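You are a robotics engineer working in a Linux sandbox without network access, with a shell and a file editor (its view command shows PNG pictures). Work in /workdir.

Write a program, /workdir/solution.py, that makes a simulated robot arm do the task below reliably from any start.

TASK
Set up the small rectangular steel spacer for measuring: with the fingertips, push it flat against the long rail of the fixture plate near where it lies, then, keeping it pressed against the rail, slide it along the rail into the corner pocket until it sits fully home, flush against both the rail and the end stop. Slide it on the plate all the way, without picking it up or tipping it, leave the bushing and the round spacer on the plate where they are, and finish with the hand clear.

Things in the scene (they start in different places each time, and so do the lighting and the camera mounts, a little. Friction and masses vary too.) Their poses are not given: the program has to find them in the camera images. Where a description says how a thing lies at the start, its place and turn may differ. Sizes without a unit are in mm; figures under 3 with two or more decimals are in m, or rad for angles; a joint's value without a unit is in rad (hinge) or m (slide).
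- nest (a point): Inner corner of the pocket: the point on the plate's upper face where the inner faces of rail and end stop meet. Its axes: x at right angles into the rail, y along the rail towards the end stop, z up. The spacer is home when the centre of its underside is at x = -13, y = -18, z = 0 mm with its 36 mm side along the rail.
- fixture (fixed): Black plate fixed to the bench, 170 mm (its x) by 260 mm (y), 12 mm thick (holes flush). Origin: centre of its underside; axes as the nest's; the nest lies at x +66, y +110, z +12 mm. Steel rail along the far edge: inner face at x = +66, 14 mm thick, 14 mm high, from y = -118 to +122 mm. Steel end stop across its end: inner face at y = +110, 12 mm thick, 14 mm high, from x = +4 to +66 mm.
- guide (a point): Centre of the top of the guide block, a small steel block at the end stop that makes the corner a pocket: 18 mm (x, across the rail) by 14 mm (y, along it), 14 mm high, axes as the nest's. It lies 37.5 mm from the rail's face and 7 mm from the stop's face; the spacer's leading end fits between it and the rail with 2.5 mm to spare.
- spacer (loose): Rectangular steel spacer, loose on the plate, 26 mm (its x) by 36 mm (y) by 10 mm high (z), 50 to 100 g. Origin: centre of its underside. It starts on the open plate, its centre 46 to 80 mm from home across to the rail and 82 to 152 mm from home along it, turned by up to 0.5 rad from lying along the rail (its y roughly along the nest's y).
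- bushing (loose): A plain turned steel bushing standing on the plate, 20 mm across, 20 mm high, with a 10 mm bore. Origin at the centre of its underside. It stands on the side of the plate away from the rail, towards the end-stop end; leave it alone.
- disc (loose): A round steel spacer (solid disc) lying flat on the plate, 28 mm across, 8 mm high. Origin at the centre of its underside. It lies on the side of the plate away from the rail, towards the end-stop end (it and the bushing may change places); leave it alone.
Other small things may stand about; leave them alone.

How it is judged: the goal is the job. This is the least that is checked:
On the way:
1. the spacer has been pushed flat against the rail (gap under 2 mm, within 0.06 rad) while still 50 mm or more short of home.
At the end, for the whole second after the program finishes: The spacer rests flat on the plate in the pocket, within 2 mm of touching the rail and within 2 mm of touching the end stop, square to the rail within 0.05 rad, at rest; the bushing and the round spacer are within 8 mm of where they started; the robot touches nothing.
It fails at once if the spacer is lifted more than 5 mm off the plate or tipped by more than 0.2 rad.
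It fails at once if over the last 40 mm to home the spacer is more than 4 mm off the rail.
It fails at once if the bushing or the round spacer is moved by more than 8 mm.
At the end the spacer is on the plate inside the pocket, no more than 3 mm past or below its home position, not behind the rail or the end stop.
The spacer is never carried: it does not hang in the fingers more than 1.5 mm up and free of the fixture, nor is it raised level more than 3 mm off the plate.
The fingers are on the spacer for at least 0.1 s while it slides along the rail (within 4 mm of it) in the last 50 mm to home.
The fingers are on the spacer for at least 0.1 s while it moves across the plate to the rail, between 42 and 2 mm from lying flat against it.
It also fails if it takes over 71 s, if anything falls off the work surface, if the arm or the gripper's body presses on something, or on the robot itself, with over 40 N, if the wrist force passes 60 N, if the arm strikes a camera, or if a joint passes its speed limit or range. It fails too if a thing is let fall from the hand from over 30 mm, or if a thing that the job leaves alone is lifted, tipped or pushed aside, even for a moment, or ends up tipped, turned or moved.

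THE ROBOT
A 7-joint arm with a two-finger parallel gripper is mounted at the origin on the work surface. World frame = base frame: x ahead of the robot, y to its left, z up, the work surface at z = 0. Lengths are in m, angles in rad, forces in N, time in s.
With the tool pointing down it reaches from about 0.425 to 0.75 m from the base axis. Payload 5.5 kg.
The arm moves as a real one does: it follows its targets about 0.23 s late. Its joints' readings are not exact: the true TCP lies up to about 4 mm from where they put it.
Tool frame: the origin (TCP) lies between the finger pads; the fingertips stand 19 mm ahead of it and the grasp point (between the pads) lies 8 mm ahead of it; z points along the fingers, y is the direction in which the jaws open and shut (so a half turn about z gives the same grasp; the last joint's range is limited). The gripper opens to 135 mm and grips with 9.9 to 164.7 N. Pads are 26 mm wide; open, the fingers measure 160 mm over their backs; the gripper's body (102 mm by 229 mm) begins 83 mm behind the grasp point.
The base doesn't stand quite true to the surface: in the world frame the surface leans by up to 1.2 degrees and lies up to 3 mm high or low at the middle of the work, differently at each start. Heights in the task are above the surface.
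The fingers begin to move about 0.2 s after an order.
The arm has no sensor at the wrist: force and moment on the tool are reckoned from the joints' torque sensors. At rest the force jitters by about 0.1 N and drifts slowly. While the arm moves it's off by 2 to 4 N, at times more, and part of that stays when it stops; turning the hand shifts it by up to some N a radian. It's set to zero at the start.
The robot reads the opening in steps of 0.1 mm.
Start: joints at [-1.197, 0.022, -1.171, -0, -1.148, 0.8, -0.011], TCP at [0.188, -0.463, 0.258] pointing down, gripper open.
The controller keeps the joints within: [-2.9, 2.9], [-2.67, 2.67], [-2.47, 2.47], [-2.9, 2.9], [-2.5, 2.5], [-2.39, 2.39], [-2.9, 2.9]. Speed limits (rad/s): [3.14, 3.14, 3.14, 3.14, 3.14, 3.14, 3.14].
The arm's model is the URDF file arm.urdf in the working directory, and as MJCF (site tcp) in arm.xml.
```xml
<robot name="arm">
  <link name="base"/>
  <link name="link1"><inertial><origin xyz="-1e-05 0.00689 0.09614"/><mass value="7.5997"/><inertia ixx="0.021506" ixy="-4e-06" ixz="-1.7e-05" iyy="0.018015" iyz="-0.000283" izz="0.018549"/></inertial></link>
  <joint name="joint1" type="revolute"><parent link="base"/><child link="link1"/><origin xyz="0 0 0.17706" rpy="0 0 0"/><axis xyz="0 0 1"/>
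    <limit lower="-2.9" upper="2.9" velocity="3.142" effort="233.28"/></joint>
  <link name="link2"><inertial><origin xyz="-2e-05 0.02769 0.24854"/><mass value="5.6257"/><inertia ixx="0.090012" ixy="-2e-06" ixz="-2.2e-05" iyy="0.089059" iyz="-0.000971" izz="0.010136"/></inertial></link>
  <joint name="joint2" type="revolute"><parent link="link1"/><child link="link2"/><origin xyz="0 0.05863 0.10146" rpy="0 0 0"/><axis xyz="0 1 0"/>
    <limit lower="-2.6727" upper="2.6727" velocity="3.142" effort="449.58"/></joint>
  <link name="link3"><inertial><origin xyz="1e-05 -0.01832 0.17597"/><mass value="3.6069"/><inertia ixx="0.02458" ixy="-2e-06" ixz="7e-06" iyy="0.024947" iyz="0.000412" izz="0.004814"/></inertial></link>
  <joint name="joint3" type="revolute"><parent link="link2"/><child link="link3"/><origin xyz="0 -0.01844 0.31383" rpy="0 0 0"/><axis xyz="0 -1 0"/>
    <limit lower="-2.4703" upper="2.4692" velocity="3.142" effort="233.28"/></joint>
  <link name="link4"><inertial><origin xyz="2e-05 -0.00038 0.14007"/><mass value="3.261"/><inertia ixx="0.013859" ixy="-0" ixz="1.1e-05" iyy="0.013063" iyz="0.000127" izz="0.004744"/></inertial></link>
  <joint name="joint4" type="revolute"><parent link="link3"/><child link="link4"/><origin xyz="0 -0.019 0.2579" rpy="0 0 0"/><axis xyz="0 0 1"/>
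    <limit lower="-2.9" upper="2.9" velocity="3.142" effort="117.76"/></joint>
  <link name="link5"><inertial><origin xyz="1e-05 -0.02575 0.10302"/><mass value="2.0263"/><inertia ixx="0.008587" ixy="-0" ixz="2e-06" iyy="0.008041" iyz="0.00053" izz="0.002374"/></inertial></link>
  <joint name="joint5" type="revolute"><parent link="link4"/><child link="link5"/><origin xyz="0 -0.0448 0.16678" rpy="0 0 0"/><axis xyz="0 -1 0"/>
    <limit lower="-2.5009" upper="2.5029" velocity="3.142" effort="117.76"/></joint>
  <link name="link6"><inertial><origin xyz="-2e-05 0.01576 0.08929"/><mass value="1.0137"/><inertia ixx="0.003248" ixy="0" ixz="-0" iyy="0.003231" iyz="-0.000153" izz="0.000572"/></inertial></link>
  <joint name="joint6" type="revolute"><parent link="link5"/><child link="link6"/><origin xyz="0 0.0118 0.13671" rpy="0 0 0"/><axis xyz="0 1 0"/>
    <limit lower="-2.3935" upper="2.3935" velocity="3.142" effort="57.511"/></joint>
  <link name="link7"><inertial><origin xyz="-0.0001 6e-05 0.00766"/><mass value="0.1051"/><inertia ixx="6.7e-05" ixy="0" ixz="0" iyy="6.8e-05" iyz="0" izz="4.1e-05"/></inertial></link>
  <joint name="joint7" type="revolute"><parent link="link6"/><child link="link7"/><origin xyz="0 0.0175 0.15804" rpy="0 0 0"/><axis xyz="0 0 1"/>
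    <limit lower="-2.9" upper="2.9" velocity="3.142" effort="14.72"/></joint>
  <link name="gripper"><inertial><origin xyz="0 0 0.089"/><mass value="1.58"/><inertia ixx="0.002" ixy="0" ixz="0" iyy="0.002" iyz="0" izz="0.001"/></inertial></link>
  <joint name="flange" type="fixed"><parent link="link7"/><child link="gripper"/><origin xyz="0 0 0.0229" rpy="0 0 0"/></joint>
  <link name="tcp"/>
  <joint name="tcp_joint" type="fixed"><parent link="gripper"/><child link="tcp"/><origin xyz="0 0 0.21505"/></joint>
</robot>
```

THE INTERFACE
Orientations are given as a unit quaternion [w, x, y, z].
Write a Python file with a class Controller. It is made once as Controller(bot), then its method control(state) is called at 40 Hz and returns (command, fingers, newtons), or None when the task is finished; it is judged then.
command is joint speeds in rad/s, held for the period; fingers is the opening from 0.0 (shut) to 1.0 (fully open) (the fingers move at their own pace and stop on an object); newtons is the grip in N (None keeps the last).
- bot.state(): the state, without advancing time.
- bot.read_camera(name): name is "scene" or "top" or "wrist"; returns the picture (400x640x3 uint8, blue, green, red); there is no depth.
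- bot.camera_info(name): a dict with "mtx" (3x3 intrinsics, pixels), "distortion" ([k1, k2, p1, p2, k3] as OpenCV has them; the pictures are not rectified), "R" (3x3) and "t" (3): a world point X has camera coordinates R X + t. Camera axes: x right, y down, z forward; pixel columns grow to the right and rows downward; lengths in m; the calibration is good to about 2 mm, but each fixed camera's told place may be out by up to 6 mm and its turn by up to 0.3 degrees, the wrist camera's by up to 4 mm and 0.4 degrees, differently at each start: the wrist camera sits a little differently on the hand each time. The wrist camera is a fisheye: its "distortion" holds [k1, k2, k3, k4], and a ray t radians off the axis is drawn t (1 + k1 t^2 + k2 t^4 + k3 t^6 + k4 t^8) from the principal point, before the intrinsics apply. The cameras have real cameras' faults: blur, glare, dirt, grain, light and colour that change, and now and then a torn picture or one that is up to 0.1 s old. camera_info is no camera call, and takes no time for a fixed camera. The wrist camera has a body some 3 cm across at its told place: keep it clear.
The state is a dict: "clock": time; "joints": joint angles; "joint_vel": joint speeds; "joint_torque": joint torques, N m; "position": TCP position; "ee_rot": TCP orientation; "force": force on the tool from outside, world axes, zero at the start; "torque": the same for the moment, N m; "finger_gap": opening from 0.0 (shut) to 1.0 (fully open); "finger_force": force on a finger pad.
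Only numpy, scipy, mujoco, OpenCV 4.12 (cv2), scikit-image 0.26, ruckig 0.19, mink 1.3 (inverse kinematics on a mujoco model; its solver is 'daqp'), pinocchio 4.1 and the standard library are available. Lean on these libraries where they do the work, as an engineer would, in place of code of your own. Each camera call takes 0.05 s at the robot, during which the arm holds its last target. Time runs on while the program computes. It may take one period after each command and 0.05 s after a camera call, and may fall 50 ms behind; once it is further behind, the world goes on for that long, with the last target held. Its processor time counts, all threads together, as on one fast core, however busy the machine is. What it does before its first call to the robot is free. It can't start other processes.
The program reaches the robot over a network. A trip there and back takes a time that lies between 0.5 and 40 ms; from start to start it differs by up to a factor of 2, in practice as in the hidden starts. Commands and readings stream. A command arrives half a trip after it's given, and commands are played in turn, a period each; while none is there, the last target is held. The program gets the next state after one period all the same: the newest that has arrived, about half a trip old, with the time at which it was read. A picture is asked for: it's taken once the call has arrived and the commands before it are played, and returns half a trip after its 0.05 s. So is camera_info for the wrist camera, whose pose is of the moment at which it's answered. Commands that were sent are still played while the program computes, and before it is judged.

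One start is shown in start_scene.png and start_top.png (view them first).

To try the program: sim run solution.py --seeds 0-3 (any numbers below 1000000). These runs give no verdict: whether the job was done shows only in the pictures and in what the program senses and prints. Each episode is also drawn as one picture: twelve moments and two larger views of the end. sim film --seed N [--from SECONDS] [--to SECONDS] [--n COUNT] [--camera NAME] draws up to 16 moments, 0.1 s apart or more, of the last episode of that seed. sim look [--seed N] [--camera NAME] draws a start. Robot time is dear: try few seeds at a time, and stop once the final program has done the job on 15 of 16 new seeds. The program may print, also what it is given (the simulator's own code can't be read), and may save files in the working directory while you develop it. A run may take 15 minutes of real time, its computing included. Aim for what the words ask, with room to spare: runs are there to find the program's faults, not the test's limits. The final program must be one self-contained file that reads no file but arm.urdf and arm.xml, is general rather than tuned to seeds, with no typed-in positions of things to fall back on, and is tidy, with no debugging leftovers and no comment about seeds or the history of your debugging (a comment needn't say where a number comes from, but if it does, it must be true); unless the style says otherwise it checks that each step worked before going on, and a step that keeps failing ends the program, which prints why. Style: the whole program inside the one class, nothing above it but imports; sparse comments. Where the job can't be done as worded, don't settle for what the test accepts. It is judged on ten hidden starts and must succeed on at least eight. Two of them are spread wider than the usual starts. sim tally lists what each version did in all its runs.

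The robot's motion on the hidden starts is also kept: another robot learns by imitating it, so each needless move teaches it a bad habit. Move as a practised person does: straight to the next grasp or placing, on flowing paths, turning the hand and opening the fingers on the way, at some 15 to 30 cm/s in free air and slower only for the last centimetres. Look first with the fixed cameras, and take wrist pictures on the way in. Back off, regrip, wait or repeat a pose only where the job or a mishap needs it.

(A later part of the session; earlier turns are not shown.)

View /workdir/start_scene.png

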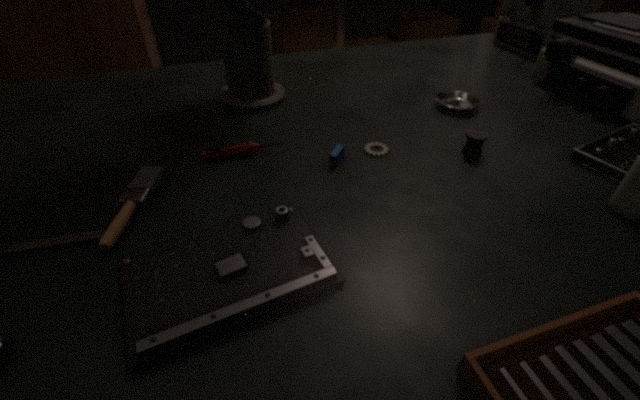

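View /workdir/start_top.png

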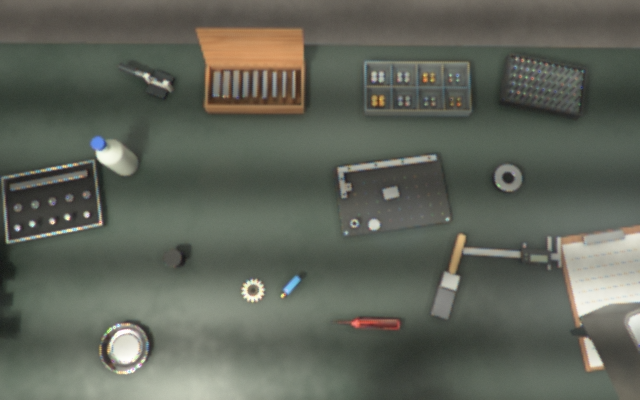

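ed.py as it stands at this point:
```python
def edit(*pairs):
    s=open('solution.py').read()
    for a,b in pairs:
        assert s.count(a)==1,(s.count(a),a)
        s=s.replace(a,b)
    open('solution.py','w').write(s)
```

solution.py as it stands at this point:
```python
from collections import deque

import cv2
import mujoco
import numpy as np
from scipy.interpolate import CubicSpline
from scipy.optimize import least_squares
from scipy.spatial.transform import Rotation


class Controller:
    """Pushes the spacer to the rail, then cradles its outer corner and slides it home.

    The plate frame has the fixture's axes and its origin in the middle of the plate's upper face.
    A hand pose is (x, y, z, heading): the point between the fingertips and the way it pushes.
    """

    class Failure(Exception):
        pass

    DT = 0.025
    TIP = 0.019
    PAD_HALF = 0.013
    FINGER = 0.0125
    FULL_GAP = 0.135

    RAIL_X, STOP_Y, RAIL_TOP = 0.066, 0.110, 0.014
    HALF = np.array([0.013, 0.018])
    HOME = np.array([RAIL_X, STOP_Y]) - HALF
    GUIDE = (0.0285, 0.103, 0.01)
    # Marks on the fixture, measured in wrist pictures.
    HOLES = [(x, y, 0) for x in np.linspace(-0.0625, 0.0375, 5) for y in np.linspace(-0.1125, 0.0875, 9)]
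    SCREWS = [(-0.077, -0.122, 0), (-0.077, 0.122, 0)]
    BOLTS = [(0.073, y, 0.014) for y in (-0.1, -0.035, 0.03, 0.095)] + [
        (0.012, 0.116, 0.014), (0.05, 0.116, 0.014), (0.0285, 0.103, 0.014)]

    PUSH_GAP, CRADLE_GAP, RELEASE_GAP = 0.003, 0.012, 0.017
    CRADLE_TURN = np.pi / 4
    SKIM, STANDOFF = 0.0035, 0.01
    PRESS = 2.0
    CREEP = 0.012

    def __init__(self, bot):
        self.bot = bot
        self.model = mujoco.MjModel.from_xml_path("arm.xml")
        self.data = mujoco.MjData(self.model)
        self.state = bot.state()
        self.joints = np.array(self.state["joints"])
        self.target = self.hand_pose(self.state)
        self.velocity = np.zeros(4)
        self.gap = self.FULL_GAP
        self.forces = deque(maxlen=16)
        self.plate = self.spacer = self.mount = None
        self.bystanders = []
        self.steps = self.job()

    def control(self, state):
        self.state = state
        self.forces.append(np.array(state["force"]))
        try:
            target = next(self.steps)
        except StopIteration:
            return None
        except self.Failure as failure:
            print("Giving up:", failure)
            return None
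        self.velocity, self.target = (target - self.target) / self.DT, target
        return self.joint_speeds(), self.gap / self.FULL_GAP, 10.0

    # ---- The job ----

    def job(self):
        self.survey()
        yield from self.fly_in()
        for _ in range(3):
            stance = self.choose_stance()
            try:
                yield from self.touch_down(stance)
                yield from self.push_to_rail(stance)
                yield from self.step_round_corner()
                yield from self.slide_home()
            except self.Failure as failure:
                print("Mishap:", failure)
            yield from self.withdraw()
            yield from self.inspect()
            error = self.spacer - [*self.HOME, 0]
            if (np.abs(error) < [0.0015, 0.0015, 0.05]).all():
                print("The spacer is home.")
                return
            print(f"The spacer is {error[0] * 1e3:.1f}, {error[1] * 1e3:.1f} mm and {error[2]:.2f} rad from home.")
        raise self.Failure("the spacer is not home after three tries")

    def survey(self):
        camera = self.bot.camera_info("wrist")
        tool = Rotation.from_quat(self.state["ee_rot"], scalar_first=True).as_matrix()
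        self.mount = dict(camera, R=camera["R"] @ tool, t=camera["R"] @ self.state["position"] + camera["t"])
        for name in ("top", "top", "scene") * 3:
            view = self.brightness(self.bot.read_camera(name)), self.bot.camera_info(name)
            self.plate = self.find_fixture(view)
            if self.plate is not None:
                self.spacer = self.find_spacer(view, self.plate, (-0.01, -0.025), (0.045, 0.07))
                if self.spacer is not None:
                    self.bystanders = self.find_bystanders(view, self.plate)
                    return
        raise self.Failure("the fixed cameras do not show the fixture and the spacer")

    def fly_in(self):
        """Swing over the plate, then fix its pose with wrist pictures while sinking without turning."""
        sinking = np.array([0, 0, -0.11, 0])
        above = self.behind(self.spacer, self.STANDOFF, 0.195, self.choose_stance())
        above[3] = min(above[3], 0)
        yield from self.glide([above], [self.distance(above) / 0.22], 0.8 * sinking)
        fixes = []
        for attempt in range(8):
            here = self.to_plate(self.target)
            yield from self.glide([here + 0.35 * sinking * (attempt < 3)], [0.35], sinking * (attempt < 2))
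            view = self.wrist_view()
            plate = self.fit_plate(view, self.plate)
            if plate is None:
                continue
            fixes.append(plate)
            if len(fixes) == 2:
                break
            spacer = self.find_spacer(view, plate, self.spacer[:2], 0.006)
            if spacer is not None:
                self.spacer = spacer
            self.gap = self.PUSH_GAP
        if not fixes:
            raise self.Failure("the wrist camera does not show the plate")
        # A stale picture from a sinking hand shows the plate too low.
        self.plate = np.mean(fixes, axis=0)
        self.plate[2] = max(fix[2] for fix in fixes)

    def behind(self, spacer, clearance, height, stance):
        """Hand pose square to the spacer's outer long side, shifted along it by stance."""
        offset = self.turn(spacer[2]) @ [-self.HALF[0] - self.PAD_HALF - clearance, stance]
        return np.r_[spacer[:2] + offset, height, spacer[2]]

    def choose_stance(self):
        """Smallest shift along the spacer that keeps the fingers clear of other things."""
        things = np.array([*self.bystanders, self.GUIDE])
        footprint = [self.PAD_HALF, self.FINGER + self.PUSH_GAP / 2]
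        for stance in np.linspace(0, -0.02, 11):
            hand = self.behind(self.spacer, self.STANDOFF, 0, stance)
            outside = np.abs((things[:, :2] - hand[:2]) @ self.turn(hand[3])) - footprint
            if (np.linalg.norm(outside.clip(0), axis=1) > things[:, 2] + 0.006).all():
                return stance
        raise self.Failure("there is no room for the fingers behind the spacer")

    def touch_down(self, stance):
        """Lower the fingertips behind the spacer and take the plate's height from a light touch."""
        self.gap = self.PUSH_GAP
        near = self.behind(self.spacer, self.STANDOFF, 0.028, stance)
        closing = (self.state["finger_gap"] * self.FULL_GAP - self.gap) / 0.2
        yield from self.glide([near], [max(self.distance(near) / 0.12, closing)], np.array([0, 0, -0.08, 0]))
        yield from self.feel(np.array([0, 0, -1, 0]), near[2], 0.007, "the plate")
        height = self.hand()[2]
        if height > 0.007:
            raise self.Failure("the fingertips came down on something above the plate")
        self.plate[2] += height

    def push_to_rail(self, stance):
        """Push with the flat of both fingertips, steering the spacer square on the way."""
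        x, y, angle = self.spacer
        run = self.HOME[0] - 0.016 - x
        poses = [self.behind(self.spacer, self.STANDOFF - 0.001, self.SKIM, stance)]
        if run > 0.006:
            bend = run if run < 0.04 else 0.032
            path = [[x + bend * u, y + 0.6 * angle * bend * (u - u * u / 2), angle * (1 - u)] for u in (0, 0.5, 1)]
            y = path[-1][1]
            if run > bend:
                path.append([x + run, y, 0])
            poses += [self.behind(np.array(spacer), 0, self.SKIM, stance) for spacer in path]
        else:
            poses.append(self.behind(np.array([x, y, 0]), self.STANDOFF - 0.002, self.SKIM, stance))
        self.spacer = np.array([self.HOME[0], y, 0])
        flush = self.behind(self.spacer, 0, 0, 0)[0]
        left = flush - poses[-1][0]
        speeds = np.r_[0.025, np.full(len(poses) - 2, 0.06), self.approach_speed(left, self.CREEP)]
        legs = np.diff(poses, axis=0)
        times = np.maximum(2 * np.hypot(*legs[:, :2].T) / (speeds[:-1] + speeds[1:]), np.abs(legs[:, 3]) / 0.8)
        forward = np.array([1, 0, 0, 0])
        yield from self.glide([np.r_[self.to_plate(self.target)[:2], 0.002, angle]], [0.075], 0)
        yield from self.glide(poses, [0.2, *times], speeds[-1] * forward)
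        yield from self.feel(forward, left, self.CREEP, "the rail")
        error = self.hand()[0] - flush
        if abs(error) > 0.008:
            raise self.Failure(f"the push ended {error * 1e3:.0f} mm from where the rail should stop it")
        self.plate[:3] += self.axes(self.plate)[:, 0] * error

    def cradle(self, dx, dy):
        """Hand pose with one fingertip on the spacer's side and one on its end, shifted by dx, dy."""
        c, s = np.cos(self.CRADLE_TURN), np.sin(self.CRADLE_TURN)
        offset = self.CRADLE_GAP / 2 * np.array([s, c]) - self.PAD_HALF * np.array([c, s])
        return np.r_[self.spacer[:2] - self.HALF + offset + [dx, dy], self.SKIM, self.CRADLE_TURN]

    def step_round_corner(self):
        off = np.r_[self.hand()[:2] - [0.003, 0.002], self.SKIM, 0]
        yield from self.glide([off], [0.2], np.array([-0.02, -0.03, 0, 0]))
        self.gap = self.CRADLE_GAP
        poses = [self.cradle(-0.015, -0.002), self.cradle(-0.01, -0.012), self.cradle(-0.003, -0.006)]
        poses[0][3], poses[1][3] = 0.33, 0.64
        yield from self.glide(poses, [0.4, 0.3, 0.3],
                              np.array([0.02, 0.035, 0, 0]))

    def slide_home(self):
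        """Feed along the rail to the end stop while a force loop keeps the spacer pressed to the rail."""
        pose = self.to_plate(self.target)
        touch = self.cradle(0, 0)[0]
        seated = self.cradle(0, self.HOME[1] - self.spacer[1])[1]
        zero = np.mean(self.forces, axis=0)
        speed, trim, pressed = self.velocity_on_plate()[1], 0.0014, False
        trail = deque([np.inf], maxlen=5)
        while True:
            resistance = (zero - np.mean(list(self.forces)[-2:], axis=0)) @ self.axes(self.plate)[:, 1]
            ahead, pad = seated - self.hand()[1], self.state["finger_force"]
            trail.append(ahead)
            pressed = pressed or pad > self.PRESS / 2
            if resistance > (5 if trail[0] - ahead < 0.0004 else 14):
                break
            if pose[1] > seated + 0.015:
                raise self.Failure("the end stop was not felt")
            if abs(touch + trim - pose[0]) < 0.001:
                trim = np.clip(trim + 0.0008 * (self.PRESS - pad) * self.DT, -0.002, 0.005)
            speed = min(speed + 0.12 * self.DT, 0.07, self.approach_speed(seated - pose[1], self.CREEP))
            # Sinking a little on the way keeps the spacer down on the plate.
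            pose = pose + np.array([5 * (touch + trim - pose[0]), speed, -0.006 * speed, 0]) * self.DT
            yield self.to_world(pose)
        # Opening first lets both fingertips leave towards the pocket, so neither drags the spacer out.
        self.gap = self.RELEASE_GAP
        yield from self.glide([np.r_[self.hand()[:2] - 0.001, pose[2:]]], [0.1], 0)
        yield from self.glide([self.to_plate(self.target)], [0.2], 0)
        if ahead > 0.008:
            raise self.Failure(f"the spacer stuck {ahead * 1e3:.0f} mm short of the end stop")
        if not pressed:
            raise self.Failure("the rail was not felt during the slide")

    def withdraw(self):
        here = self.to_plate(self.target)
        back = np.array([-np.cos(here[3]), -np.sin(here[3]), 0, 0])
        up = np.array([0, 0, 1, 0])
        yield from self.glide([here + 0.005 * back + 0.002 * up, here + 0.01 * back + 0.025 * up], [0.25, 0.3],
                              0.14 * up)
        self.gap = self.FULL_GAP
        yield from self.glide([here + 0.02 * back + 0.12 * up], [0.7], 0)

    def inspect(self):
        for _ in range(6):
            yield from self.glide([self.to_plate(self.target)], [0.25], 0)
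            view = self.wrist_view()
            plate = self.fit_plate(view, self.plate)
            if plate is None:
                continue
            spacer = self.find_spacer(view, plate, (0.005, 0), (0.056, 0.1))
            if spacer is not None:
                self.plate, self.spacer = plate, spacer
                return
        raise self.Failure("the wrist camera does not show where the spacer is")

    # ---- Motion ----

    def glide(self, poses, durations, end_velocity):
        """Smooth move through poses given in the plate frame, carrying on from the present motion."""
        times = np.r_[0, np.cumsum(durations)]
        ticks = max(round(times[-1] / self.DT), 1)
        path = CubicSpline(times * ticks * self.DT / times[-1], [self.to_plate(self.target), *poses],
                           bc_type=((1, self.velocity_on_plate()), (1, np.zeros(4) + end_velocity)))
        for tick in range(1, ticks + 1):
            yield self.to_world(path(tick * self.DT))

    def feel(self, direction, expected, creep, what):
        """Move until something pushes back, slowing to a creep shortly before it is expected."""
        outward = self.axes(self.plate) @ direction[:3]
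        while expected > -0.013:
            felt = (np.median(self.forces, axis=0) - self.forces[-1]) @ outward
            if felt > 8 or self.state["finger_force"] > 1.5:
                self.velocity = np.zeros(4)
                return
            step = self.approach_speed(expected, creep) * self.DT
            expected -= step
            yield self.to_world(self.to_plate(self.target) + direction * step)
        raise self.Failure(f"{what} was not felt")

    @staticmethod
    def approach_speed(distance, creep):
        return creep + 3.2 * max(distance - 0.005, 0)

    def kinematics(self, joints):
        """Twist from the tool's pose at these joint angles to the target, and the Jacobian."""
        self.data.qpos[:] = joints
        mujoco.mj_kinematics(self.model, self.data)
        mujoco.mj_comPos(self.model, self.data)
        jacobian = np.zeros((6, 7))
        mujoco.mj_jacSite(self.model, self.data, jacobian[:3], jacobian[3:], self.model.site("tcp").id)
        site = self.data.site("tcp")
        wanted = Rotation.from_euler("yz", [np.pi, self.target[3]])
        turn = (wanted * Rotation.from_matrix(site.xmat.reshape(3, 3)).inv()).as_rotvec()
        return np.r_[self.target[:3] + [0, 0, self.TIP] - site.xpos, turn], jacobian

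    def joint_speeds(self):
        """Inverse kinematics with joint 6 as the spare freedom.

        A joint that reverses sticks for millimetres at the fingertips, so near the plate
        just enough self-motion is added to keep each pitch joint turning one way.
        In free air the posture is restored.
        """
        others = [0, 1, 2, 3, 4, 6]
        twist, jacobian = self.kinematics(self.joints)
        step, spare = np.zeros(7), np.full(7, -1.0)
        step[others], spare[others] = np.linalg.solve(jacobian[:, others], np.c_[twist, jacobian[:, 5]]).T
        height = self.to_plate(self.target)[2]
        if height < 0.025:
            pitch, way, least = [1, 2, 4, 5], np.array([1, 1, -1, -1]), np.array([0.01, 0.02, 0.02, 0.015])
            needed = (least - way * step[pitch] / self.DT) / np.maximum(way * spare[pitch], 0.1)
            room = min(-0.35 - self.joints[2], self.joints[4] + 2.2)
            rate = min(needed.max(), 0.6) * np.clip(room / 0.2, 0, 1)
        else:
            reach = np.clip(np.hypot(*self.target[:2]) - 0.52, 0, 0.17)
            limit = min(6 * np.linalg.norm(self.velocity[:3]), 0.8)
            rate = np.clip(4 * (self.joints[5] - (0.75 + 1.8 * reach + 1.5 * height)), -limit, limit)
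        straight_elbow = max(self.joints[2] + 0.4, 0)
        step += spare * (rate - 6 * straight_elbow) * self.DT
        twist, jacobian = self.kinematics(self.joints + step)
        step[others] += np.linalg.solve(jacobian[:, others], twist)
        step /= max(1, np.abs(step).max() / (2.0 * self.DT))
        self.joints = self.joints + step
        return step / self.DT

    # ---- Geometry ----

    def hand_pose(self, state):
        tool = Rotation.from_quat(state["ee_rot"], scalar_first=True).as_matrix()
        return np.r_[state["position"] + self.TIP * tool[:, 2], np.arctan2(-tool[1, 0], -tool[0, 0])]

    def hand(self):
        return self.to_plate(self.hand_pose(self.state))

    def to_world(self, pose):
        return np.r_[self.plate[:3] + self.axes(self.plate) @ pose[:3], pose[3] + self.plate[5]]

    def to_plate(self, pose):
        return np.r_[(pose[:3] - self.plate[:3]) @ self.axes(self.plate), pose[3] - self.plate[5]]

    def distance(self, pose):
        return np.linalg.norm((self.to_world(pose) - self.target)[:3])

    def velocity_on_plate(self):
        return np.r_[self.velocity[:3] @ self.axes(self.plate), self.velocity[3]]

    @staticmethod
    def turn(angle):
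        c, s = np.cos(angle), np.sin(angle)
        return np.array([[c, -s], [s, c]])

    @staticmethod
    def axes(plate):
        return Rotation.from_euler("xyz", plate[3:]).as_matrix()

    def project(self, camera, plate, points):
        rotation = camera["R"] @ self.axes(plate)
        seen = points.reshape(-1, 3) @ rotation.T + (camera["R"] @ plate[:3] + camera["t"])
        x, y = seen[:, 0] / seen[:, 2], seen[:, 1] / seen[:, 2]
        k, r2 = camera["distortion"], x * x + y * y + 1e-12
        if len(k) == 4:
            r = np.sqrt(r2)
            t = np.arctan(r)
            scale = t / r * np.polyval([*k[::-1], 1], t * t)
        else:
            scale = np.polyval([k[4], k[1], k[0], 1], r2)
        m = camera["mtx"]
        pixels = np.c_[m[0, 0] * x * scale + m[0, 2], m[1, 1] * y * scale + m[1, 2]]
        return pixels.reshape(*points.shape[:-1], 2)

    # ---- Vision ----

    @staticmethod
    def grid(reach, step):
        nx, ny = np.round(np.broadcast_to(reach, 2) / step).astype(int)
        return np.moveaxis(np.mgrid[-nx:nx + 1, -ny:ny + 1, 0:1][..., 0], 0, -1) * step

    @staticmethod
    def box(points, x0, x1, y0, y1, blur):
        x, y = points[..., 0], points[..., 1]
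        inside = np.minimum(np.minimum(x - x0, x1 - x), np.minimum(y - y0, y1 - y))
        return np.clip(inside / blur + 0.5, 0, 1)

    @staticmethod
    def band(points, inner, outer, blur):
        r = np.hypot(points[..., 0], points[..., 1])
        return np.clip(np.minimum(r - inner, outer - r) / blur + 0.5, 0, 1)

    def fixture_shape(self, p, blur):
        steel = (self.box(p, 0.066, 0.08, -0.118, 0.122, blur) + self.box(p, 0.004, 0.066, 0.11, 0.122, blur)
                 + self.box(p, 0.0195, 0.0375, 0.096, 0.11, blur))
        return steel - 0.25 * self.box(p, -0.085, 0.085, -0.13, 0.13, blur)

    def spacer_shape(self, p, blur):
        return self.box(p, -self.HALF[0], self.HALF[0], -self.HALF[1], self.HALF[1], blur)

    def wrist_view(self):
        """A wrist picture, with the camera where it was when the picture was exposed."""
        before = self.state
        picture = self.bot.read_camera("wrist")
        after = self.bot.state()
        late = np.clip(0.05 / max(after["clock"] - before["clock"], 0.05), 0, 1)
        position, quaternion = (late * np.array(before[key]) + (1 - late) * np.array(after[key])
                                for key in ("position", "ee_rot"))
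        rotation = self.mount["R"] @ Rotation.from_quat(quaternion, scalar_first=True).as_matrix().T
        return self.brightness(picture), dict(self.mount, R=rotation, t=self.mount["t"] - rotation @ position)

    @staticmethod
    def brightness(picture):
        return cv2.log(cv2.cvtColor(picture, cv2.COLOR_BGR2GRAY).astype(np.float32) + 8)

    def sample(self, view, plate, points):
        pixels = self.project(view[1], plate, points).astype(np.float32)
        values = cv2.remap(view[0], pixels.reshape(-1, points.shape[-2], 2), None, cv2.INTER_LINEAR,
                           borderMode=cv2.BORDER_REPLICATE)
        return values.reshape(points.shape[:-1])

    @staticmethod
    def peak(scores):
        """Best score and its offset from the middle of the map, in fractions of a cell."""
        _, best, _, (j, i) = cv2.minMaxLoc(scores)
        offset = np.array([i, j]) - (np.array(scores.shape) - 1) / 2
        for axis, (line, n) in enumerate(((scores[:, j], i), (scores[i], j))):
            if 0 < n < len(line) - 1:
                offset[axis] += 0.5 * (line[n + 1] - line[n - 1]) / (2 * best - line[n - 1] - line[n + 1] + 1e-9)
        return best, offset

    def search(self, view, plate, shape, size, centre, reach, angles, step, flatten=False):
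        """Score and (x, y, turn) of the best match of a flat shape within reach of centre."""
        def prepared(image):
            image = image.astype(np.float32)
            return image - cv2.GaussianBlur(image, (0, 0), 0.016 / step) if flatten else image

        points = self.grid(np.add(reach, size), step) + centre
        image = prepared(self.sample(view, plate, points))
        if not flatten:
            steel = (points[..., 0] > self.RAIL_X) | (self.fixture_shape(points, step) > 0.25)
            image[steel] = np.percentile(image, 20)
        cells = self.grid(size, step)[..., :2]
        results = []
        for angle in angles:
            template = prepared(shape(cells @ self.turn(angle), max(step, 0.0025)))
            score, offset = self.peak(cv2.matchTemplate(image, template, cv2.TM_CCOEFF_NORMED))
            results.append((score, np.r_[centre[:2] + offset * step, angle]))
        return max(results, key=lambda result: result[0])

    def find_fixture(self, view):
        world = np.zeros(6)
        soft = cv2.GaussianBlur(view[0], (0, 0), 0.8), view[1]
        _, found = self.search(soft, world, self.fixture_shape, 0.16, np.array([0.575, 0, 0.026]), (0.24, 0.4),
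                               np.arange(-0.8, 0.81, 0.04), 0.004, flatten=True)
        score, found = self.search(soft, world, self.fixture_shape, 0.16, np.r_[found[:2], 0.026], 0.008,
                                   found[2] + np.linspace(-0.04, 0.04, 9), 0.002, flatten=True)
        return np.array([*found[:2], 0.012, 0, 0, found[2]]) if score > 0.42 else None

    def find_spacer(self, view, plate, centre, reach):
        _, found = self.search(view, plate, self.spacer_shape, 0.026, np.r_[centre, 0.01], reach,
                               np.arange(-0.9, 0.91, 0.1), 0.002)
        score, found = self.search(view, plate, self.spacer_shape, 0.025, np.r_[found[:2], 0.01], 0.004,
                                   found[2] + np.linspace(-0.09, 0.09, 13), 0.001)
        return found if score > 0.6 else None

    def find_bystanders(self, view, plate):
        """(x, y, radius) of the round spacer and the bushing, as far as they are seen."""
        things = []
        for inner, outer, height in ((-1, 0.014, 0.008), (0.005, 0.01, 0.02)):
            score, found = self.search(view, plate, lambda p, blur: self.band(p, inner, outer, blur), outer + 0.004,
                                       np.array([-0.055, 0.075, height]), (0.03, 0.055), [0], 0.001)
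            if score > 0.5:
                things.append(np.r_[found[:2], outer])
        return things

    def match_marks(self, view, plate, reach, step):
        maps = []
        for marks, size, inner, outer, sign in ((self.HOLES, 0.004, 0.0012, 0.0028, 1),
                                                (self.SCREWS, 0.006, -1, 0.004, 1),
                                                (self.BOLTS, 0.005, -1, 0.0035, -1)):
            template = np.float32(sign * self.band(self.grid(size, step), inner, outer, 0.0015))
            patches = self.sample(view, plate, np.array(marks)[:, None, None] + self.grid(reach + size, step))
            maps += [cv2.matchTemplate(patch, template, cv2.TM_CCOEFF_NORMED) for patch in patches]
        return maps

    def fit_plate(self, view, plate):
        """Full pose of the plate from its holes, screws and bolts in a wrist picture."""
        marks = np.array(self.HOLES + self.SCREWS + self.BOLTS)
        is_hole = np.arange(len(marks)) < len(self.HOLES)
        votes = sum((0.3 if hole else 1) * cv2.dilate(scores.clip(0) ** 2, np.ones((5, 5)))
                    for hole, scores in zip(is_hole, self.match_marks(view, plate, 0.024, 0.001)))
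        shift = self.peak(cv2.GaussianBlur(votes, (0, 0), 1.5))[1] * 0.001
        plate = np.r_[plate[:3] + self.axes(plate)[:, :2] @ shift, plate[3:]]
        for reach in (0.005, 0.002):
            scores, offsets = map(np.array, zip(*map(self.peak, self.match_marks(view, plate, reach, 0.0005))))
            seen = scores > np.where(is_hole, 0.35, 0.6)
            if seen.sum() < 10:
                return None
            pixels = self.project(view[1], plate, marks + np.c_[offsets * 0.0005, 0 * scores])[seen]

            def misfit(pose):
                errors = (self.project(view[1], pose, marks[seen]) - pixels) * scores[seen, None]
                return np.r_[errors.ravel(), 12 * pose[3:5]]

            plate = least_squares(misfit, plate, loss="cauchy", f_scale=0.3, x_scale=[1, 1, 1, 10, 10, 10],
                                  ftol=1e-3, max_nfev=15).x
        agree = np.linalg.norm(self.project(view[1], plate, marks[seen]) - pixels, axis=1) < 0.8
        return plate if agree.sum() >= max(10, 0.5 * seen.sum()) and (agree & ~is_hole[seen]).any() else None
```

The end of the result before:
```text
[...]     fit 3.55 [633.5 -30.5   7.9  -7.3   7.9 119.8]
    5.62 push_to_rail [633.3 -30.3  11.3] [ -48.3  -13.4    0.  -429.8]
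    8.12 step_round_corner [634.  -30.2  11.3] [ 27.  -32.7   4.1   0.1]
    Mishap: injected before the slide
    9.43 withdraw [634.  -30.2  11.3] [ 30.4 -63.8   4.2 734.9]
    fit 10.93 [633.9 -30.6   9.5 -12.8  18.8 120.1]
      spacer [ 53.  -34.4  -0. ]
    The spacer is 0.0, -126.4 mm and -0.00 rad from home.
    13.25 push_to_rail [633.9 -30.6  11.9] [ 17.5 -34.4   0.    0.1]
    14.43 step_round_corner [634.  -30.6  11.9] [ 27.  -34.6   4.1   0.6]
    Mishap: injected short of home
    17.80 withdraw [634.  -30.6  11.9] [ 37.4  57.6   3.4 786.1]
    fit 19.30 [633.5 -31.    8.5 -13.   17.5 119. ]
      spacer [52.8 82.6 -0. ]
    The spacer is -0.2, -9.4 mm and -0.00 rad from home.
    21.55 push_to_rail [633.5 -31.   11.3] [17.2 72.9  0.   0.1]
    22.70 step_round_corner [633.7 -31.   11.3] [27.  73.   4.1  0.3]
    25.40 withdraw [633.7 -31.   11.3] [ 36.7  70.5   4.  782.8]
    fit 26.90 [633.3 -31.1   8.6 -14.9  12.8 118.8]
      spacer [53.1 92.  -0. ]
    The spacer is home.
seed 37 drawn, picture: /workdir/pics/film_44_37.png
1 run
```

```bash
cd /workdir; python3 - <<'E'
from ed import edit
edit(("""        for attempt in range(8):
            here = self.to_plate(self.target)
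            yield from self.glide([here + 0.35 * sinking * (attempt < 3)], [0.35], sinking * (attempt < 2))
""","""        for height, velocity in [(0.157, sinking), (0.118, sinking)] + [(0.1, 0)] * 6:
            above[2] = height
            yield from self.glide([above], [0.35], velocity)
"""),
("""            if (np.abs(error) < [0.0015, 0.0015, 0.05]).all():
                print("The spacer is home.")
                return
            print(f"The spacer is {error[0] * 1e3:.1f}, {error[1] * 1e3:.1f} mm and {error[2]:.2f} rad from home.")
""","""            print(f"The spacer is ({error[0] * 1e3:.1f}, {error[1] * 1e3:.1f}) mm and {error[2]:.3f} rad from home.")
            if (np.abs(error) < [0.0015, 0.0015, 0.05]).all():
                return
"""),
("""            yield from self.glide([self.to_plate(self.target)], [0.25], 0)
""","""            yield from self.hold(0.25)
"""),
("""        yield from self.glide([self.to_plate(self.target)], [0.2], 0)
""","""        yield from self.hold(0.2)
"""),
("    def feel(self","""    def hold(self, seconds):
        yield from [self.target] * round(seconds / self.DT)

    def feel(self"""),
("RAIL_X, STOP_Y, RAIL_TOP = 0.066, 0.110, 0.014","RAIL_X, STOP_Y = 0.066, 0.110"),
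("""    def survey(self):
        camera = self.bot.camera_info("wrist")
        tool = Rotation.from_quat(self.state["ee_rot"], scalar_first=True).as_matrix()
        self.mount = dict(camera, R=camera["R"] @ tool, t=camera["R"] @ self.state["position"] + camera["t"])
""","""    def survey(self):
"""),
("""        self.plate = self.spacer = self.mount = None
""","""        camera, tool = bot.camera_info("wrist"), self.matrix(self.state["ee_rot"])
        self.mount = dict(camera, R=camera["R"] @ tool, t=camera["R"] @ self.state["position"] + camera["t"])
        self.plate = self.spacer = None
"""),
("""Rotation.from_quat(state["ee_rot"], scalar_first=True).as_matrix()""","""self.matrix(state["ee_rot"])"""),
("""Rotation.from_quat(quaternion, scalar_first=True).as_matrix().T""","""self.matrix(quaternion).T"""),
("""    @staticmethod
    def axes(""","""    @staticmethod
    def matrix(quaternion):
        return Rotation.from_quat(quaternion, scalar_first=True).as_matrix()

    @staticmethod
    def axes("""),
("np.mgrid[-nx:nx + 1, -ny:ny + 1, 0:1][..., 0], 0, -1)","np.mgrid[-nx:nx + 1, -ny:ny + 1, 0:1][..., 0], 0, -1) "),
)
s=open('solution.py').read().replace(")  * step",") * step"); open('solution.py','w').write(s)
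E
cat solution.py
```

```text
from collections import deque

import cv2
import mujoco
import numpy as np
from scipy.interpolate import CubicSpline
from scipy.optimize import least_squares
from scipy.spatial.transform import Rotation


class Controller:
    """Pushes the spacer to the rail, then cradles its outer corner and slides it home.

    The plate frame has the fixture's axes and its origin in the middle of the plate's upper face.
    A hand pose is (x, y, z, heading): the point between the fingertips and the way it pushes.
    """

    class Failure(Exception):
        pass

    DT = 0.025
    TIP = 0.019
    PAD_HALF = 0.013
    FINGER = 0.0125
    FULL_GAP = 0.135

    RAIL_X, STOP_Y = 0.066, 0.110
    HALF = np.array([0.013, 0.018])
    HOME = np.array([RAIL_X, STOP_Y]) - HALF
    GUIDE = (0.0285, 0.103, 0.01)
    # Marks on the fixture, measured in wrist pictures.
    HOLES = [(x, y, 0) for x in np.linspace(-0.0625, 0.0375, 5) for y in np.linspace(-0.1125, 0.0875, 9)]
    SCREWS = [(-0.077, -0.122, 0), (-0.077, 0.122, 0)]
    BOLTS = [(0.073, y, 0.014) for y in (-0.1, -0.035, 0.03, 0.095)] + [
        (0.012, 0.116, 0.014), (0.05, 0.116, 0.014), (0.0285, 0.103, 0.014)]

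    PUSH_GAP, CRADLE_GAP, RELEASE_GAP = 0.003, 0.012, 0.017
    CRADLE_TURN = np.pi / 4
    SKIM, STANDOFF = 0.0035, 0.01
    PRESS = 2.0
    CREEP = 0.012

    def __init__(self, bot):
        self.bot = bot
        self.model = mujoco.MjModel.from_xml_path("arm.xml")
        self.data = mujoco.MjData(self.model)
        self.state = bot.state()
        self.joints = np.array(self.state["joints"])
        self.target = self.hand_pose(self.state)
        self.velocity = np.zeros(4)
        self.gap = self.FULL_GAP
        self.forces = deque(maxlen=16)
        camera, tool = bot.camera_info("wrist"), self.matrix(self.state["ee_rot"])
        self.mount = dict(camera, R=camera["R"] @ tool, t=camera["R"] @ self.state["position"] + camera["t"])
        self.plate = self.spacer = None
        self.bystanders = []
        self.steps = self.job()

    def control(self, state):
        self.state = state
        self.forces.append(np.array(state["force"]))
        try:
            target = next(self.steps)
        except StopIteration:
            return None
        except self.Failure as failure:
            print("Giving up:", failure)
            return None
        self.velocity, self.target = (target - self.target) / self.DT, target
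        return self.joint_speeds(), self.gap / self.FULL_GAP, 10.0

    # ---- The job ----

    def job(self):
        self.survey()
        yield from self.fly_in()
        for _ in range(3):
            stance = self.choose_stance()
            try:
                yield from self.touch_down(stance)
                yield from self.push_to_rail(stance)
                yield from self.step_round_corner()
                yield from self.slide_home()
            except self.Failure as failure:
                print("Mishap:", failure)
            yield from self.withdraw()
            yield from self.inspect()
            error = self.spacer - [*self.HOME, 0]
            print(f"The spacer is ({error[0] * 1e3:.1f}, {error[1] * 1e3:.1f}) mm and {error[2]:.3f} rad from home.")
            if (np.abs(error) < [0.0015, 0.0015, 0.05]).all():
                return
        raise self.Failure("the spacer is not home after three tries")

    def survey(self):
        for name in ("top", "top", "scene") * 3:
            view = self.brightness(self.bot.read_camera(name)), self.bot.camera_info(name)
            self.plate = self.find_fixture(view)
            if self.plate is not None:
                self.spacer = self.find_spacer(view, self.plate, (-0.01, -0.025), (0.045, 0.07))
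                if self.spacer is not None:
                    self.bystanders = self.find_bystanders(view, self.plate)
                    return
        raise self.Failure("the fixed cameras do not show the fixture and the spacer")

    def fly_in(self):
        """Swing over the plate, then fix its pose with wrist pictures while sinking without turning."""
        sinking = np.array([0, 0, -0.11, 0])
        above = self.behind(self.spacer, self.STANDOFF, 0.195, self.choose_stance())
        above[3] = min(above[3], 0)
        yield from self.glide([above], [self.distance(above) / 0.22], 0.8 * sinking)
        fixes = []
        for height, velocity in [(0.157, sinking), (0.118, sinking)] + [(0.1, 0)] * 6:
            above[2] = height
            yield from self.glide([above], [0.35], velocity)
            view = self.wrist_view()
            plate = self.fit_plate(view, self.plate)
            if plate is None:
                continue
            fixes.append(plate)
            if len(fixes) == 2:
                break
            spacer = self.find_spacer(view, plate, self.spacer[:2], 0.006)
            if spacer is not None:
                self.spacer = spacer
            self.gap = self.PUSH_GAP
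        if not fixes:
            raise self.Failure("the wrist camera does not show the plate")
        # A stale picture from a sinking hand shows the plate too low.
        self.plate = np.mean(fixes, axis=0)
        self.plate[2] = max(fix[2] for fix in fixes)

    def behind(self, spacer, clearance, height, stance):
        """Hand pose square to the spacer's outer long side, shifted along it by stance."""
        offset = self.turn(spacer[2]) @ [-self.HALF[0] - self.PAD_HALF - clearance, stance]
        return np.r_[spacer[:2] + offset, height, spacer[2]]

    def choose_stance(self):
        """Smallest shift along the spacer that keeps the fingers clear of other things."""
        things = np.array([*self.bystanders, self.GUIDE])
        footprint = [self.PAD_HALF, self.FINGER + self.PUSH_GAP / 2]
        for stance in np.linspace(0, -0.02, 11):
            hand = self.behind(self.spacer, self.STANDOFF, 0, stance)
            outside = np.abs((things[:, :2] - hand[:2]) @ self.turn(hand[3])) - footprint
            if (np.linalg.norm(outside.clip(0), axis=1) > things[:, 2] + 0.006).all():
                return stance
        raise self.Failure("there is no room for the fingers behind the spacer")

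    def touch_down(self, stance):
        """Lower the fingertips behind the spacer and take the plate's height from a light touch."""
        self.gap = self.PUSH_GAP
        near = self.behind(self.spacer, self.STANDOFF, 0.028, stance)
        closing = (self.state["finger_gap"] * self.FULL_GAP - self.gap) / 0.2
        yield from self.glide([near], [max(self.distance(near) / 0.12, closing)], np.array([0, 0, -0.08, 0]))
        yield from self.feel(np.array([0, 0, -1, 0]), near[2], 0.007, "the plate")
        height = self.hand()[2]
        if height > 0.007:
            raise self.Failure("the fingertips came down on something above the plate")
        self.plate[2] += height

    def push_to_rail(self, stance):
        """Push with the flat of both fingertips, steering the spacer square on the way."""
        x, y, angle = self.spacer
        run = self.HOME[0] - 0.016 - x
        poses = [self.behind(self.spacer, self.STANDOFF - 0.001, self.SKIM, stance)]
        if run > 0.006:
            bend = run if run < 0.04 else 0.032
            path = [[x + bend * u, y + 0.6 * angle * bend * (u - u * u / 2), angle * (1 - u)] for u in (0, 0.5, 1)]
            y = path[-1][1]
            if run > bend:
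                path.append([x + run, y, 0])
            poses += [self.behind(np.array(spacer), 0, self.SKIM, stance) for spacer in path]
        else:
            poses.append(self.behind(np.array([x, y, 0]), self.STANDOFF - 0.002, self.SKIM, stance))
        self.spacer = np.array([self.HOME[0], y, 0])
        flush = self.behind(self.spacer, 0, 0, 0)[0]
        left = flush - poses[-1][0]
        speeds = np.r_[0.025, np.full(len(poses) - 2, 0.06), self.approach_speed(left, self.CREEP)]
        legs = np.diff(poses, axis=0)
        times = np.maximum(2 * np.hypot(*legs[:, :2].T) / (speeds[:-1] + speeds[1:]), np.abs(legs[:, 3]) / 0.8)
        forward = np.array([1, 0, 0, 0])
        yield from self.glide([np.r_[self.to_plate(self.target)[:2], 0.002, angle]], [0.075], 0)
        yield from self.glide(poses, [0.2, *times], speeds[-1] * forward)
        yield from self.feel(forward, left, self.CREEP, "the rail")
        error = self.hand()[0] - flush
        if abs(error) > 0.008:
            raise self.Failure(f"the push ended {error * 1e3:.0f} mm from where the rail should stop it")
        self.plate[:3] += self.axes(self.plate)[:, 0] * error

    def cradle(self, dx, dy):
        """Hand pose with one fingertip on the spacer's side and one on its end, shifted by dx, dy."""
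        c, s = np.cos(self.CRADLE_TURN), np.sin(self.CRADLE_TURN)
        offset = self.CRADLE_GAP / 2 * np.array([s, c]) - self.PAD_HALF * np.array([c, s])
        return np.r_[self.spacer[:2] - self.HALF + offset + [dx, dy], self.SKIM, self.CRADLE_TURN]

    def step_round_corner(self):
        off = np.r_[self.hand()[:2] - [0.003, 0.002], self.SKIM, 0]
        yield from self.glide([off], [0.2], np.array([-0.02, -0.03, 0, 0]))
        self.gap = self.CRADLE_GAP
        poses = [self.cradle(-0.015, -0.002), self.cradle(-0.01, -0.012), self.cradle(-0.003, -0.006)]
        poses[0][3], poses[1][3] = 0.33, 0.64
        yield from self.glide(poses, [0.4, 0.3, 0.3],
                              np.array([0.02, 0.035, 0, 0]))

    def slide_home(self):
        """Feed along the rail to the end stop while a force loop keeps the spacer pressed to the rail."""
        pose = self.to_plate(self.target)
        touch = self.cradle(0, 0)[0]
        seated = self.cradle(0, self.HOME[1] - self.spacer[1])[1]
        zero = np.mean(self.forces, axis=0)
        speed, trim, pressed = self.velocity_on_plate()[1], 0.0014, False
        trail = deque([np.inf], maxlen=5)
        while True:
            resistance = (zero - np.mean(list(self.forces)[-2:], axis=0)) @ self.axes(self.plate)[:, 1]
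            ahead, pad = seated - self.hand()[1], self.state["finger_force"]
            trail.append(ahead)
            pressed = pressed or pad > self.PRESS / 2
            if resistance > (5 if trail[0] - ahead < 0.0004 else 14):
                break
            if pose[1] > seated + 0.015:
                raise self.Failure("the end stop was not felt")
            if abs(touch + trim - pose[0]) < 0.001:
                trim = np.clip(trim + 0.0008 * (self.PRESS - pad) * self.DT, -0.002, 0.005)
            speed = min(speed + 0.12 * self.DT, 0.07, self.approach_speed(seated - pose[1], self.CREEP))
            # Sinking a little on the way keeps the spacer down on the plate.
            pose = pose + np.array([5 * (touch + trim - pose[0]), speed, -0.006 * speed, 0]) * self.DT
            yield self.to_world(pose)
        # Opening first lets both fingertips leave towards the pocket, so neither drags the spacer out.
        self.gap = self.RELEASE_GAP
        yield from self.glide([np.r_[self.hand()[:2] - 0.001, pose[2:]]], [0.1], 0)
        yield from self.hold(0.2)
        if ahead > 0.008:
            raise self.Failure(f"the spacer stuck {ahead * 1e3:.0f} mm short of the end stop")
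        if not pressed:
            raise self.Failure("the rail was not felt during the slide")

    def withdraw(self):
        here = self.to_plate(self.target)
        back = np.array([-np.cos(here[3]), -np.sin(here[3]), 0, 0])
        up = np.array([0, 0, 1, 0])
        yield from self.glide([here + 0.005 * back + 0.002 * up, here + 0.01 * back + 0.025 * up], [0.25, 0.3],
                              0.14 * up)
        self.gap = self.FULL_GAP
        yield from self.glide([here + 0.02 * back + 0.12 * up], [0.7], 0)

    def inspect(self):
        for _ in range(6):
            yield from self.hold(0.25)
            view = self.wrist_view()
            plate = self.fit_plate(view, self.plate)
            if plate is None:
                continue
            spacer = self.find_spacer(view, plate, (0.005, 0), (0.056, 0.1))
            if spacer is not None:
                self.plate, self.spacer = plate, spacer
                return
        raise self.Failure("the wrist camera does not show where the spacer is")

    # ---- Motion ----

    def glide(self, poses, durations, end_velocity):
        """Smooth move through poses given in the plate frame, carrying on from the present motion."""
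        times = np.r_[0, np.cumsum(durations)]
        ticks = max(round(times[-1] / self.DT), 1)
        path = CubicSpline(times * ticks * self.DT / times[-1], [self.to_plate(self.target), *poses],
                           bc_type=((1, self.velocity_on_plate()), (1, np.zeros(4) + end_velocity)))
        for tick in range(1, ticks + 1):
            yield self.to_world(path(tick * self.DT))

    def hold(self, seconds):
        yield from [self.target] * round(seconds / self.DT)

    def feel(self, direction, expected, creep, what):
        """Move until something pushes back, slowing to a creep shortly before it is expected."""
        outward = self.axes(self.plate) @ direction[:3]
        while expected > -0.013:
            felt = (np.median(self.forces, axis=0) - self.forces[-1]) @ outward
            if felt > 8 or self.state["finger_force"] > 1.5:
                self.velocity = np.zeros(4)
                return
            step = self.approach_speed(expected, creep) * self.DT
            expected -= step
            yield self.to_world(self.to_plate(self.target) + direction * step)
        raise self.Failure(f"{what} was not felt")

    @staticmethod
    def approach_speed(distance, creep):
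        return creep + 3.2 * max(distance - 0.005, 0)

    def kinematics(self, joints):
        """Twist from the tool's pose at these joint angles to the target, and the Jacobian."""
        self.data.qpos[:] = joints
        mujoco.mj_kinematics(self.model, self.data)
        mujoco.mj_comPos(self.model, self.data)
        jacobian = np.zeros((6, 7))
        mujoco.mj_jacSite(self.model, self.data, jacobian[:3], jacobian[3:], self.model.site("tcp").id)
        site = self.data.site("tcp")
        wanted = Rotation.from_euler("yz", [np.pi, self.target[3]])
        turn = (wanted * Rotation.from_matrix(site.xmat.reshape(3, 3)).inv()).as_rotvec()
        return np.r_[self.target[:3] + [0, 0, self.TIP] - site.xpos, turn], jacobian

    def joint_speeds(self):
        """Inverse kinematics with joint 6 as the spare freedom.

        A joint that reverses sticks for millimetres at the fingertips, so near the plate
        just enough self-motion is added to keep each pitch joint turning one way.
        In free air the posture is restored.
        """
        others = [0, 1, 2, 3, 4, 6]
        twist, jacobian = self.kinematics(self.joints)
        step, spare = np.zeros(7), np.full(7, -1.0)
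        step[others], spare[others] = np.linalg.solve(jacobian[:, others], np.c_[twist, jacobian[:, 5]]).T
        height = self.to_plate(self.target)[2]
        if height < 0.025:
            pitch, way, least = [1, 2, 4, 5], np.array([1, 1, -1, -1]), np.array([0.01, 0.02, 0.02, 0.015])
            needed = (least - way * step[pitch] / self.DT) / np.maximum(way * spare[pitch], 0.1)
            room = min(-0.35 - self.joints[2], self.joints[4] + 2.2)
            rate = min(needed.max(), 0.6) * np.clip(room / 0.2, 0, 1)
        else:
            reach = np.clip(np.hypot(*self.target[:2]) - 0.52, 0, 0.17)
            limit = min(6 * np.linalg.norm(self.velocity[:3]), 0.8)
            rate = np.clip(4 * (self.joints[5] - (0.75 + 1.8 * reach + 1.5 * height)), -limit, limit)
        straight_elbow = max(self.joints[2] + 0.4, 0)
        step += spare * (rate - 6 * straight_elbow) * self.DT
        twist, jacobian = self.kinematics(self.joints + step)
        step[others] += np.linalg.solve(jacobian[:, others], twist)
        step /= max(1, np.abs(step).max() / (2.0 * self.DT))
        self.joints = self.joints + step
        return step / self.DT

    # ---- Geometry ----

    def hand_pose(self, state):
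        tool = self.matrix(state["ee_rot"])
        return np.r_[state["position"] + self.TIP * tool[:, 2], np.arctan2(-tool[1, 0], -tool[0, 0])]

    def hand(self):
        return self.to_plate(self.hand_pose(self.state))

    def to_world(self, pose):
        return np.r_[self.plate[:3] + self.axes(self.plate) @ pose[:3], pose[3] + self.plate[5]]

    def to_plate(self, pose):
        return np.r_[(pose[:3] - self.plate[:3]) @ self.axes(self.plate), pose[3] - self.plate[5]]

    def distance(self, pose):
        return np.linalg.norm((self.to_world(pose) - self.target)[:3])

    def velocity_on_plate(self):
        return np.r_[self.velocity[:3] @ self.axes(self.plate), self.velocity[3]]

    @staticmethod
    def turn(angle):
        c, s = np.cos(angle), np.sin(angle)
        return np.array([[c, -s], [s, c]])

    @staticmethod
    def matrix(quaternion):
        return Rotation.from_quat(quaternion, scalar_first=True).as_matrix()

    @staticmethod
    def axes(plate):
        return Rotation.from_euler("xyz", plate[3:]).as_matrix()

    def project(self, camera, plate, points):
        rotation = camera["R"] @ self.axes(plate)
        seen = points.reshape(-1, 3) @ rotation.T + (camera["R"] @ plate[:3] + camera["t"])
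        x, y = seen[:, 0] / seen[:, 2], seen[:, 1] / seen[:, 2]
        k, r2 = camera["distortion"], x * x + y * y + 1e-12
        if len(k) == 4:
            r = np.sqrt(r2)
            t = np.arctan(r)
            scale = t / r * np.polyval([*k[::-1], 1], t * t)
        else:
            scale = np.polyval([k[4], k[1], k[0], 1], r2)
        m = camera["mtx"]
        pixels = np.c_[m[0, 0] * x * scale + m[0, 2], m[1, 1] * y * scale + m[1, 2]]
        return pixels.reshape(*points.shape[:-1], 2)

    # ---- Vision ----

    @staticmethod
    def grid(reach, step):
        nx, ny = np.round(np.broadcast_to(reach, 2) / step).astype(int)
        return np.moveaxis(np.mgrid[-nx:nx + 1, -ny:ny + 1, 0:1][..., 0], 0, -1) * step

    @staticmethod
    def box(points, x0, x1, y0, y1, blur):
        x, y = points[..., 0], points[..., 1]
        inside = np.minimum(np.minimum(x - x0, x1 - x), np.minimum(y - y0, y1 - y))
        return np.clip(inside / blur + 0.5, 0, 1)

    @staticmethod
    def band(points, inner, outer, blur):
        r = np.hypot(points[..., 0], points[..., 1])
        return np.clip(np.minimum(r - inner, outer - r) / blur + 0.5, 0, 1)

    def fixture_shape(self, p, blur):
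        steel = (self.box(p, 0.066, 0.08, -0.118, 0.122, blur) + self.box(p, 0.004, 0.066, 0.11, 0.122, blur)
                 + self.box(p, 0.0195, 0.0375, 0.096, 0.11, blur))
        return steel - 0.25 * self.box(p, -0.085, 0.085, -0.13, 0.13, blur)

    def spacer_shape(self, p, blur):
        return self.box(p, -self.HALF[0], self.HALF[0], -self.HALF[1], self.HALF[1], blur)

    def wrist_view(self):
        """A wrist picture, with the camera where it was when the picture was exposed."""
        before = self.state
        picture = self.bot.read_camera("wrist")
        after = self.bot.state()
        late = np.clip(0.05 / max(after["clock"] - before["clock"], 0.05), 0, 1)
        position, quaternion = (late * np.array(before[key]) + (1 - late) * np.array(after[key])
                                for key in ("position", "ee_rot"))
        rotation = self.mount["R"] @ self.matrix(quaternion).T
        return self.brightness(picture), dict(self.mount, R=rotation, t=self.mount["t"] - rotation @ position)

    @staticmethod
    def brightness(picture):
        return cv2.log(cv2.cvtColor(picture, cv2.COLOR_BGR2GRAY).astype(np.float32) + 8)

    def sample(self, view, plate, points):
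        pixels = self.project(view[1], plate, points).astype(np.float32)
        values = cv2.remap(view[0], pixels.reshape(-1, points.shape[-2], 2), None, cv2.INTER_LINEAR,
                           borderMode=cv2.BORDER_REPLICATE)
        return values.reshape(points.shape[:-1])

    @staticmethod
    def peak(scores):
        """Best score and its offset from the middle of the map, in fractions of a cell."""
        _, best, _, (j, i) = cv2.minMaxLoc(scores)
        offset = np.array([i, j]) - (np.array(scores.shape) - 1) / 2
        for axis, (line, n) in enumerate(((scores[:, j], i), (scores[i], j))):
            if 0 < n < len(line) - 1:
                offset[axis] += 0.5 * (line[n + 1] - line[n - 1]) / (2 * best - line[n - 1] - line[n + 1] + 1e-9)
        return best, offset

    def search(self, view, plate, shape, size, centre, reach, angles, step, flatten=False):
        """Score and (x, y, turn) of the best match of a flat shape within reach of centre."""
        def prepared(image):
            image = image.astype(np.float32)
            return image - cv2.GaussianBlur(image, (0, 0), 0.016 / step) if flatten else image

        points = self.grid(np.add(reach, size), step) + centre
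        image = prepared(self.sample(view, plate, points))
        if not flatten:
            steel = (points[..., 0] > self.RAIL_X) | (self.fixture_shape(points, step) > 0.25)
            image[steel] = np.percentile(image, 20)
        cells = self.grid(size, step)[..., :2]
        results = []
        for angle in angles:
            template = prepared(shape(cells @ self.turn(angle), max(step, 0.0025)))
            score, offset = self.peak(cv2.matchTemplate(image, template, cv2.TM_CCOEFF_NORMED))
            results.append((score, np.r_[centre[:2] + offset * step, angle]))
        return max(results, key=lambda result: result[0])

    def find_fixture(self, view):
        world = np.zeros(6)
        soft = cv2.GaussianBlur(view[0], (0, 0), 0.8), view[1]
        _, found = self.search(soft, world, self.fixture_shape, 0.16, np.array([0.575, 0, 0.026]), (0.24, 0.4),
                               np.arange(-0.8, 0.81, 0.04), 0.004, flatten=True)
        score, found = self.search(soft, world, self.fixture_shape, 0.16, np.r_[found[:2], 0.026], 0.008,
                                   found[2] + np.linspace(-0.04, 0.04, 9), 0.002, flatten=True)
        return np.array([*found[:2], 0.012, 0, 0, found[2]]) if score > 0.42 else None

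    def find_spacer(self, view, plate, centre, reach):
        _, found = self.search(view, plate, self.spacer_shape, 0.026, np.r_[centre, 0.01], reach,
                               np.arange(-0.9, 0.91, 0.1), 0.002)
        score, found = self.search(view, plate, self.spacer_shape, 0.025, np.r_[found[:2], 0.01], 0.004,
                                   found[2] + np.linspace(-0.09, 0.09, 13), 0.001)
        return found if score > 0.6 else None

    def find_bystanders(self, view, plate):
        """(x, y, radius) of the round spacer and the bushing, as far as they are seen."""
        things = []
        for inner, outer, height in ((-1, 0.014, 0.008), (0.005, 0.01, 0.02)):
            score, found = self.search(view, plate, lambda p, blur: self.band(p, inner, outer, blur), outer + 0.004,
                                       np.array([-0.055, 0.075, height]), (0.03, 0.055), [0], 0.001)
            if score > 0.5:
                things.append(np.r_[found[:2], outer])
        return things

    def match_marks(self, view, plate, reach, step):
        maps = []
        for marks, size, inner, outer, sign in ((self.HOLES, 0.004, 0.0012, 0.0028, 1),
                                                (self.SCREWS, 0.006, -1, 0.004, 1),
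                                                (self.BOLTS, 0.005, -1, 0.0035, -1)):
            template = np.float32(sign * self.band(self.grid(size, step), inner, outer, 0.0015))
            patches = self.sample(view, plate, np.array(marks)[:, None, None] + self.grid(reach + size, step))
            maps += [cv2.matchTemplate(patch, template, cv2.TM_CCOEFF_NORMED) for patch in patches]
        return maps

    def fit_plate(self, view, plate):
        """Full pose of the plate from its holes, screws and bolts in a wrist picture."""
        marks = np.array(self.HOLES + self.SCREWS + self.BOLTS)
        is_hole = np.arange(len(marks)) < len(self.HOLES)
        votes = sum((0.3 if hole else 1) * cv2.dilate(scores.clip(0) ** 2, np.ones((5, 5)))
                    for hole, scores in zip(is_hole, self.match_marks(view, plate, 0.024, 0.001)))
        shift = self.peak(cv2.GaussianBlur(votes, (0, 0), 1.5))[1] * 0.001
        plate = np.r_[plate[:3] + self.axes(plate)[:, :2] @ shift, plate[3:]]
        for reach in (0.005, 0.002):
            scores, offsets = map(np.array, zip(*map(self.peak, self.match_marks(view, plate, reach, 0.0005))))
            seen = scores > np.where(is_hole, 0.35, 0.6)
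            if seen.sum() < 10:
                return None
            pixels = self.project(view[1], plate, marks + np.c_[offsets * 0.0005, 0 * scores])[seen]

            def misfit(pose):
                errors = (self.project(view[1], pose, marks[seen]) - pixels) * scores[seen, None]
                return np.r_[errors.ravel(), 12 * pose[3:5]]

            plate = least_squares(misfit, plate, loss="cauchy", f_scale=0.3, x_scale=[1, 1, 1, 10, 10, 10],
                                  ftol=1e-3, max_nfev=15).x
        agree = np.linalg.norm(self.project(view[1], plate, marks[seen]) - pixels, axis=1) < 0.8
        return plate if agree.sum() >= max(10, 0.5 * seen.sum()) and (agree & ~is_hole[seen]).any() else None
```

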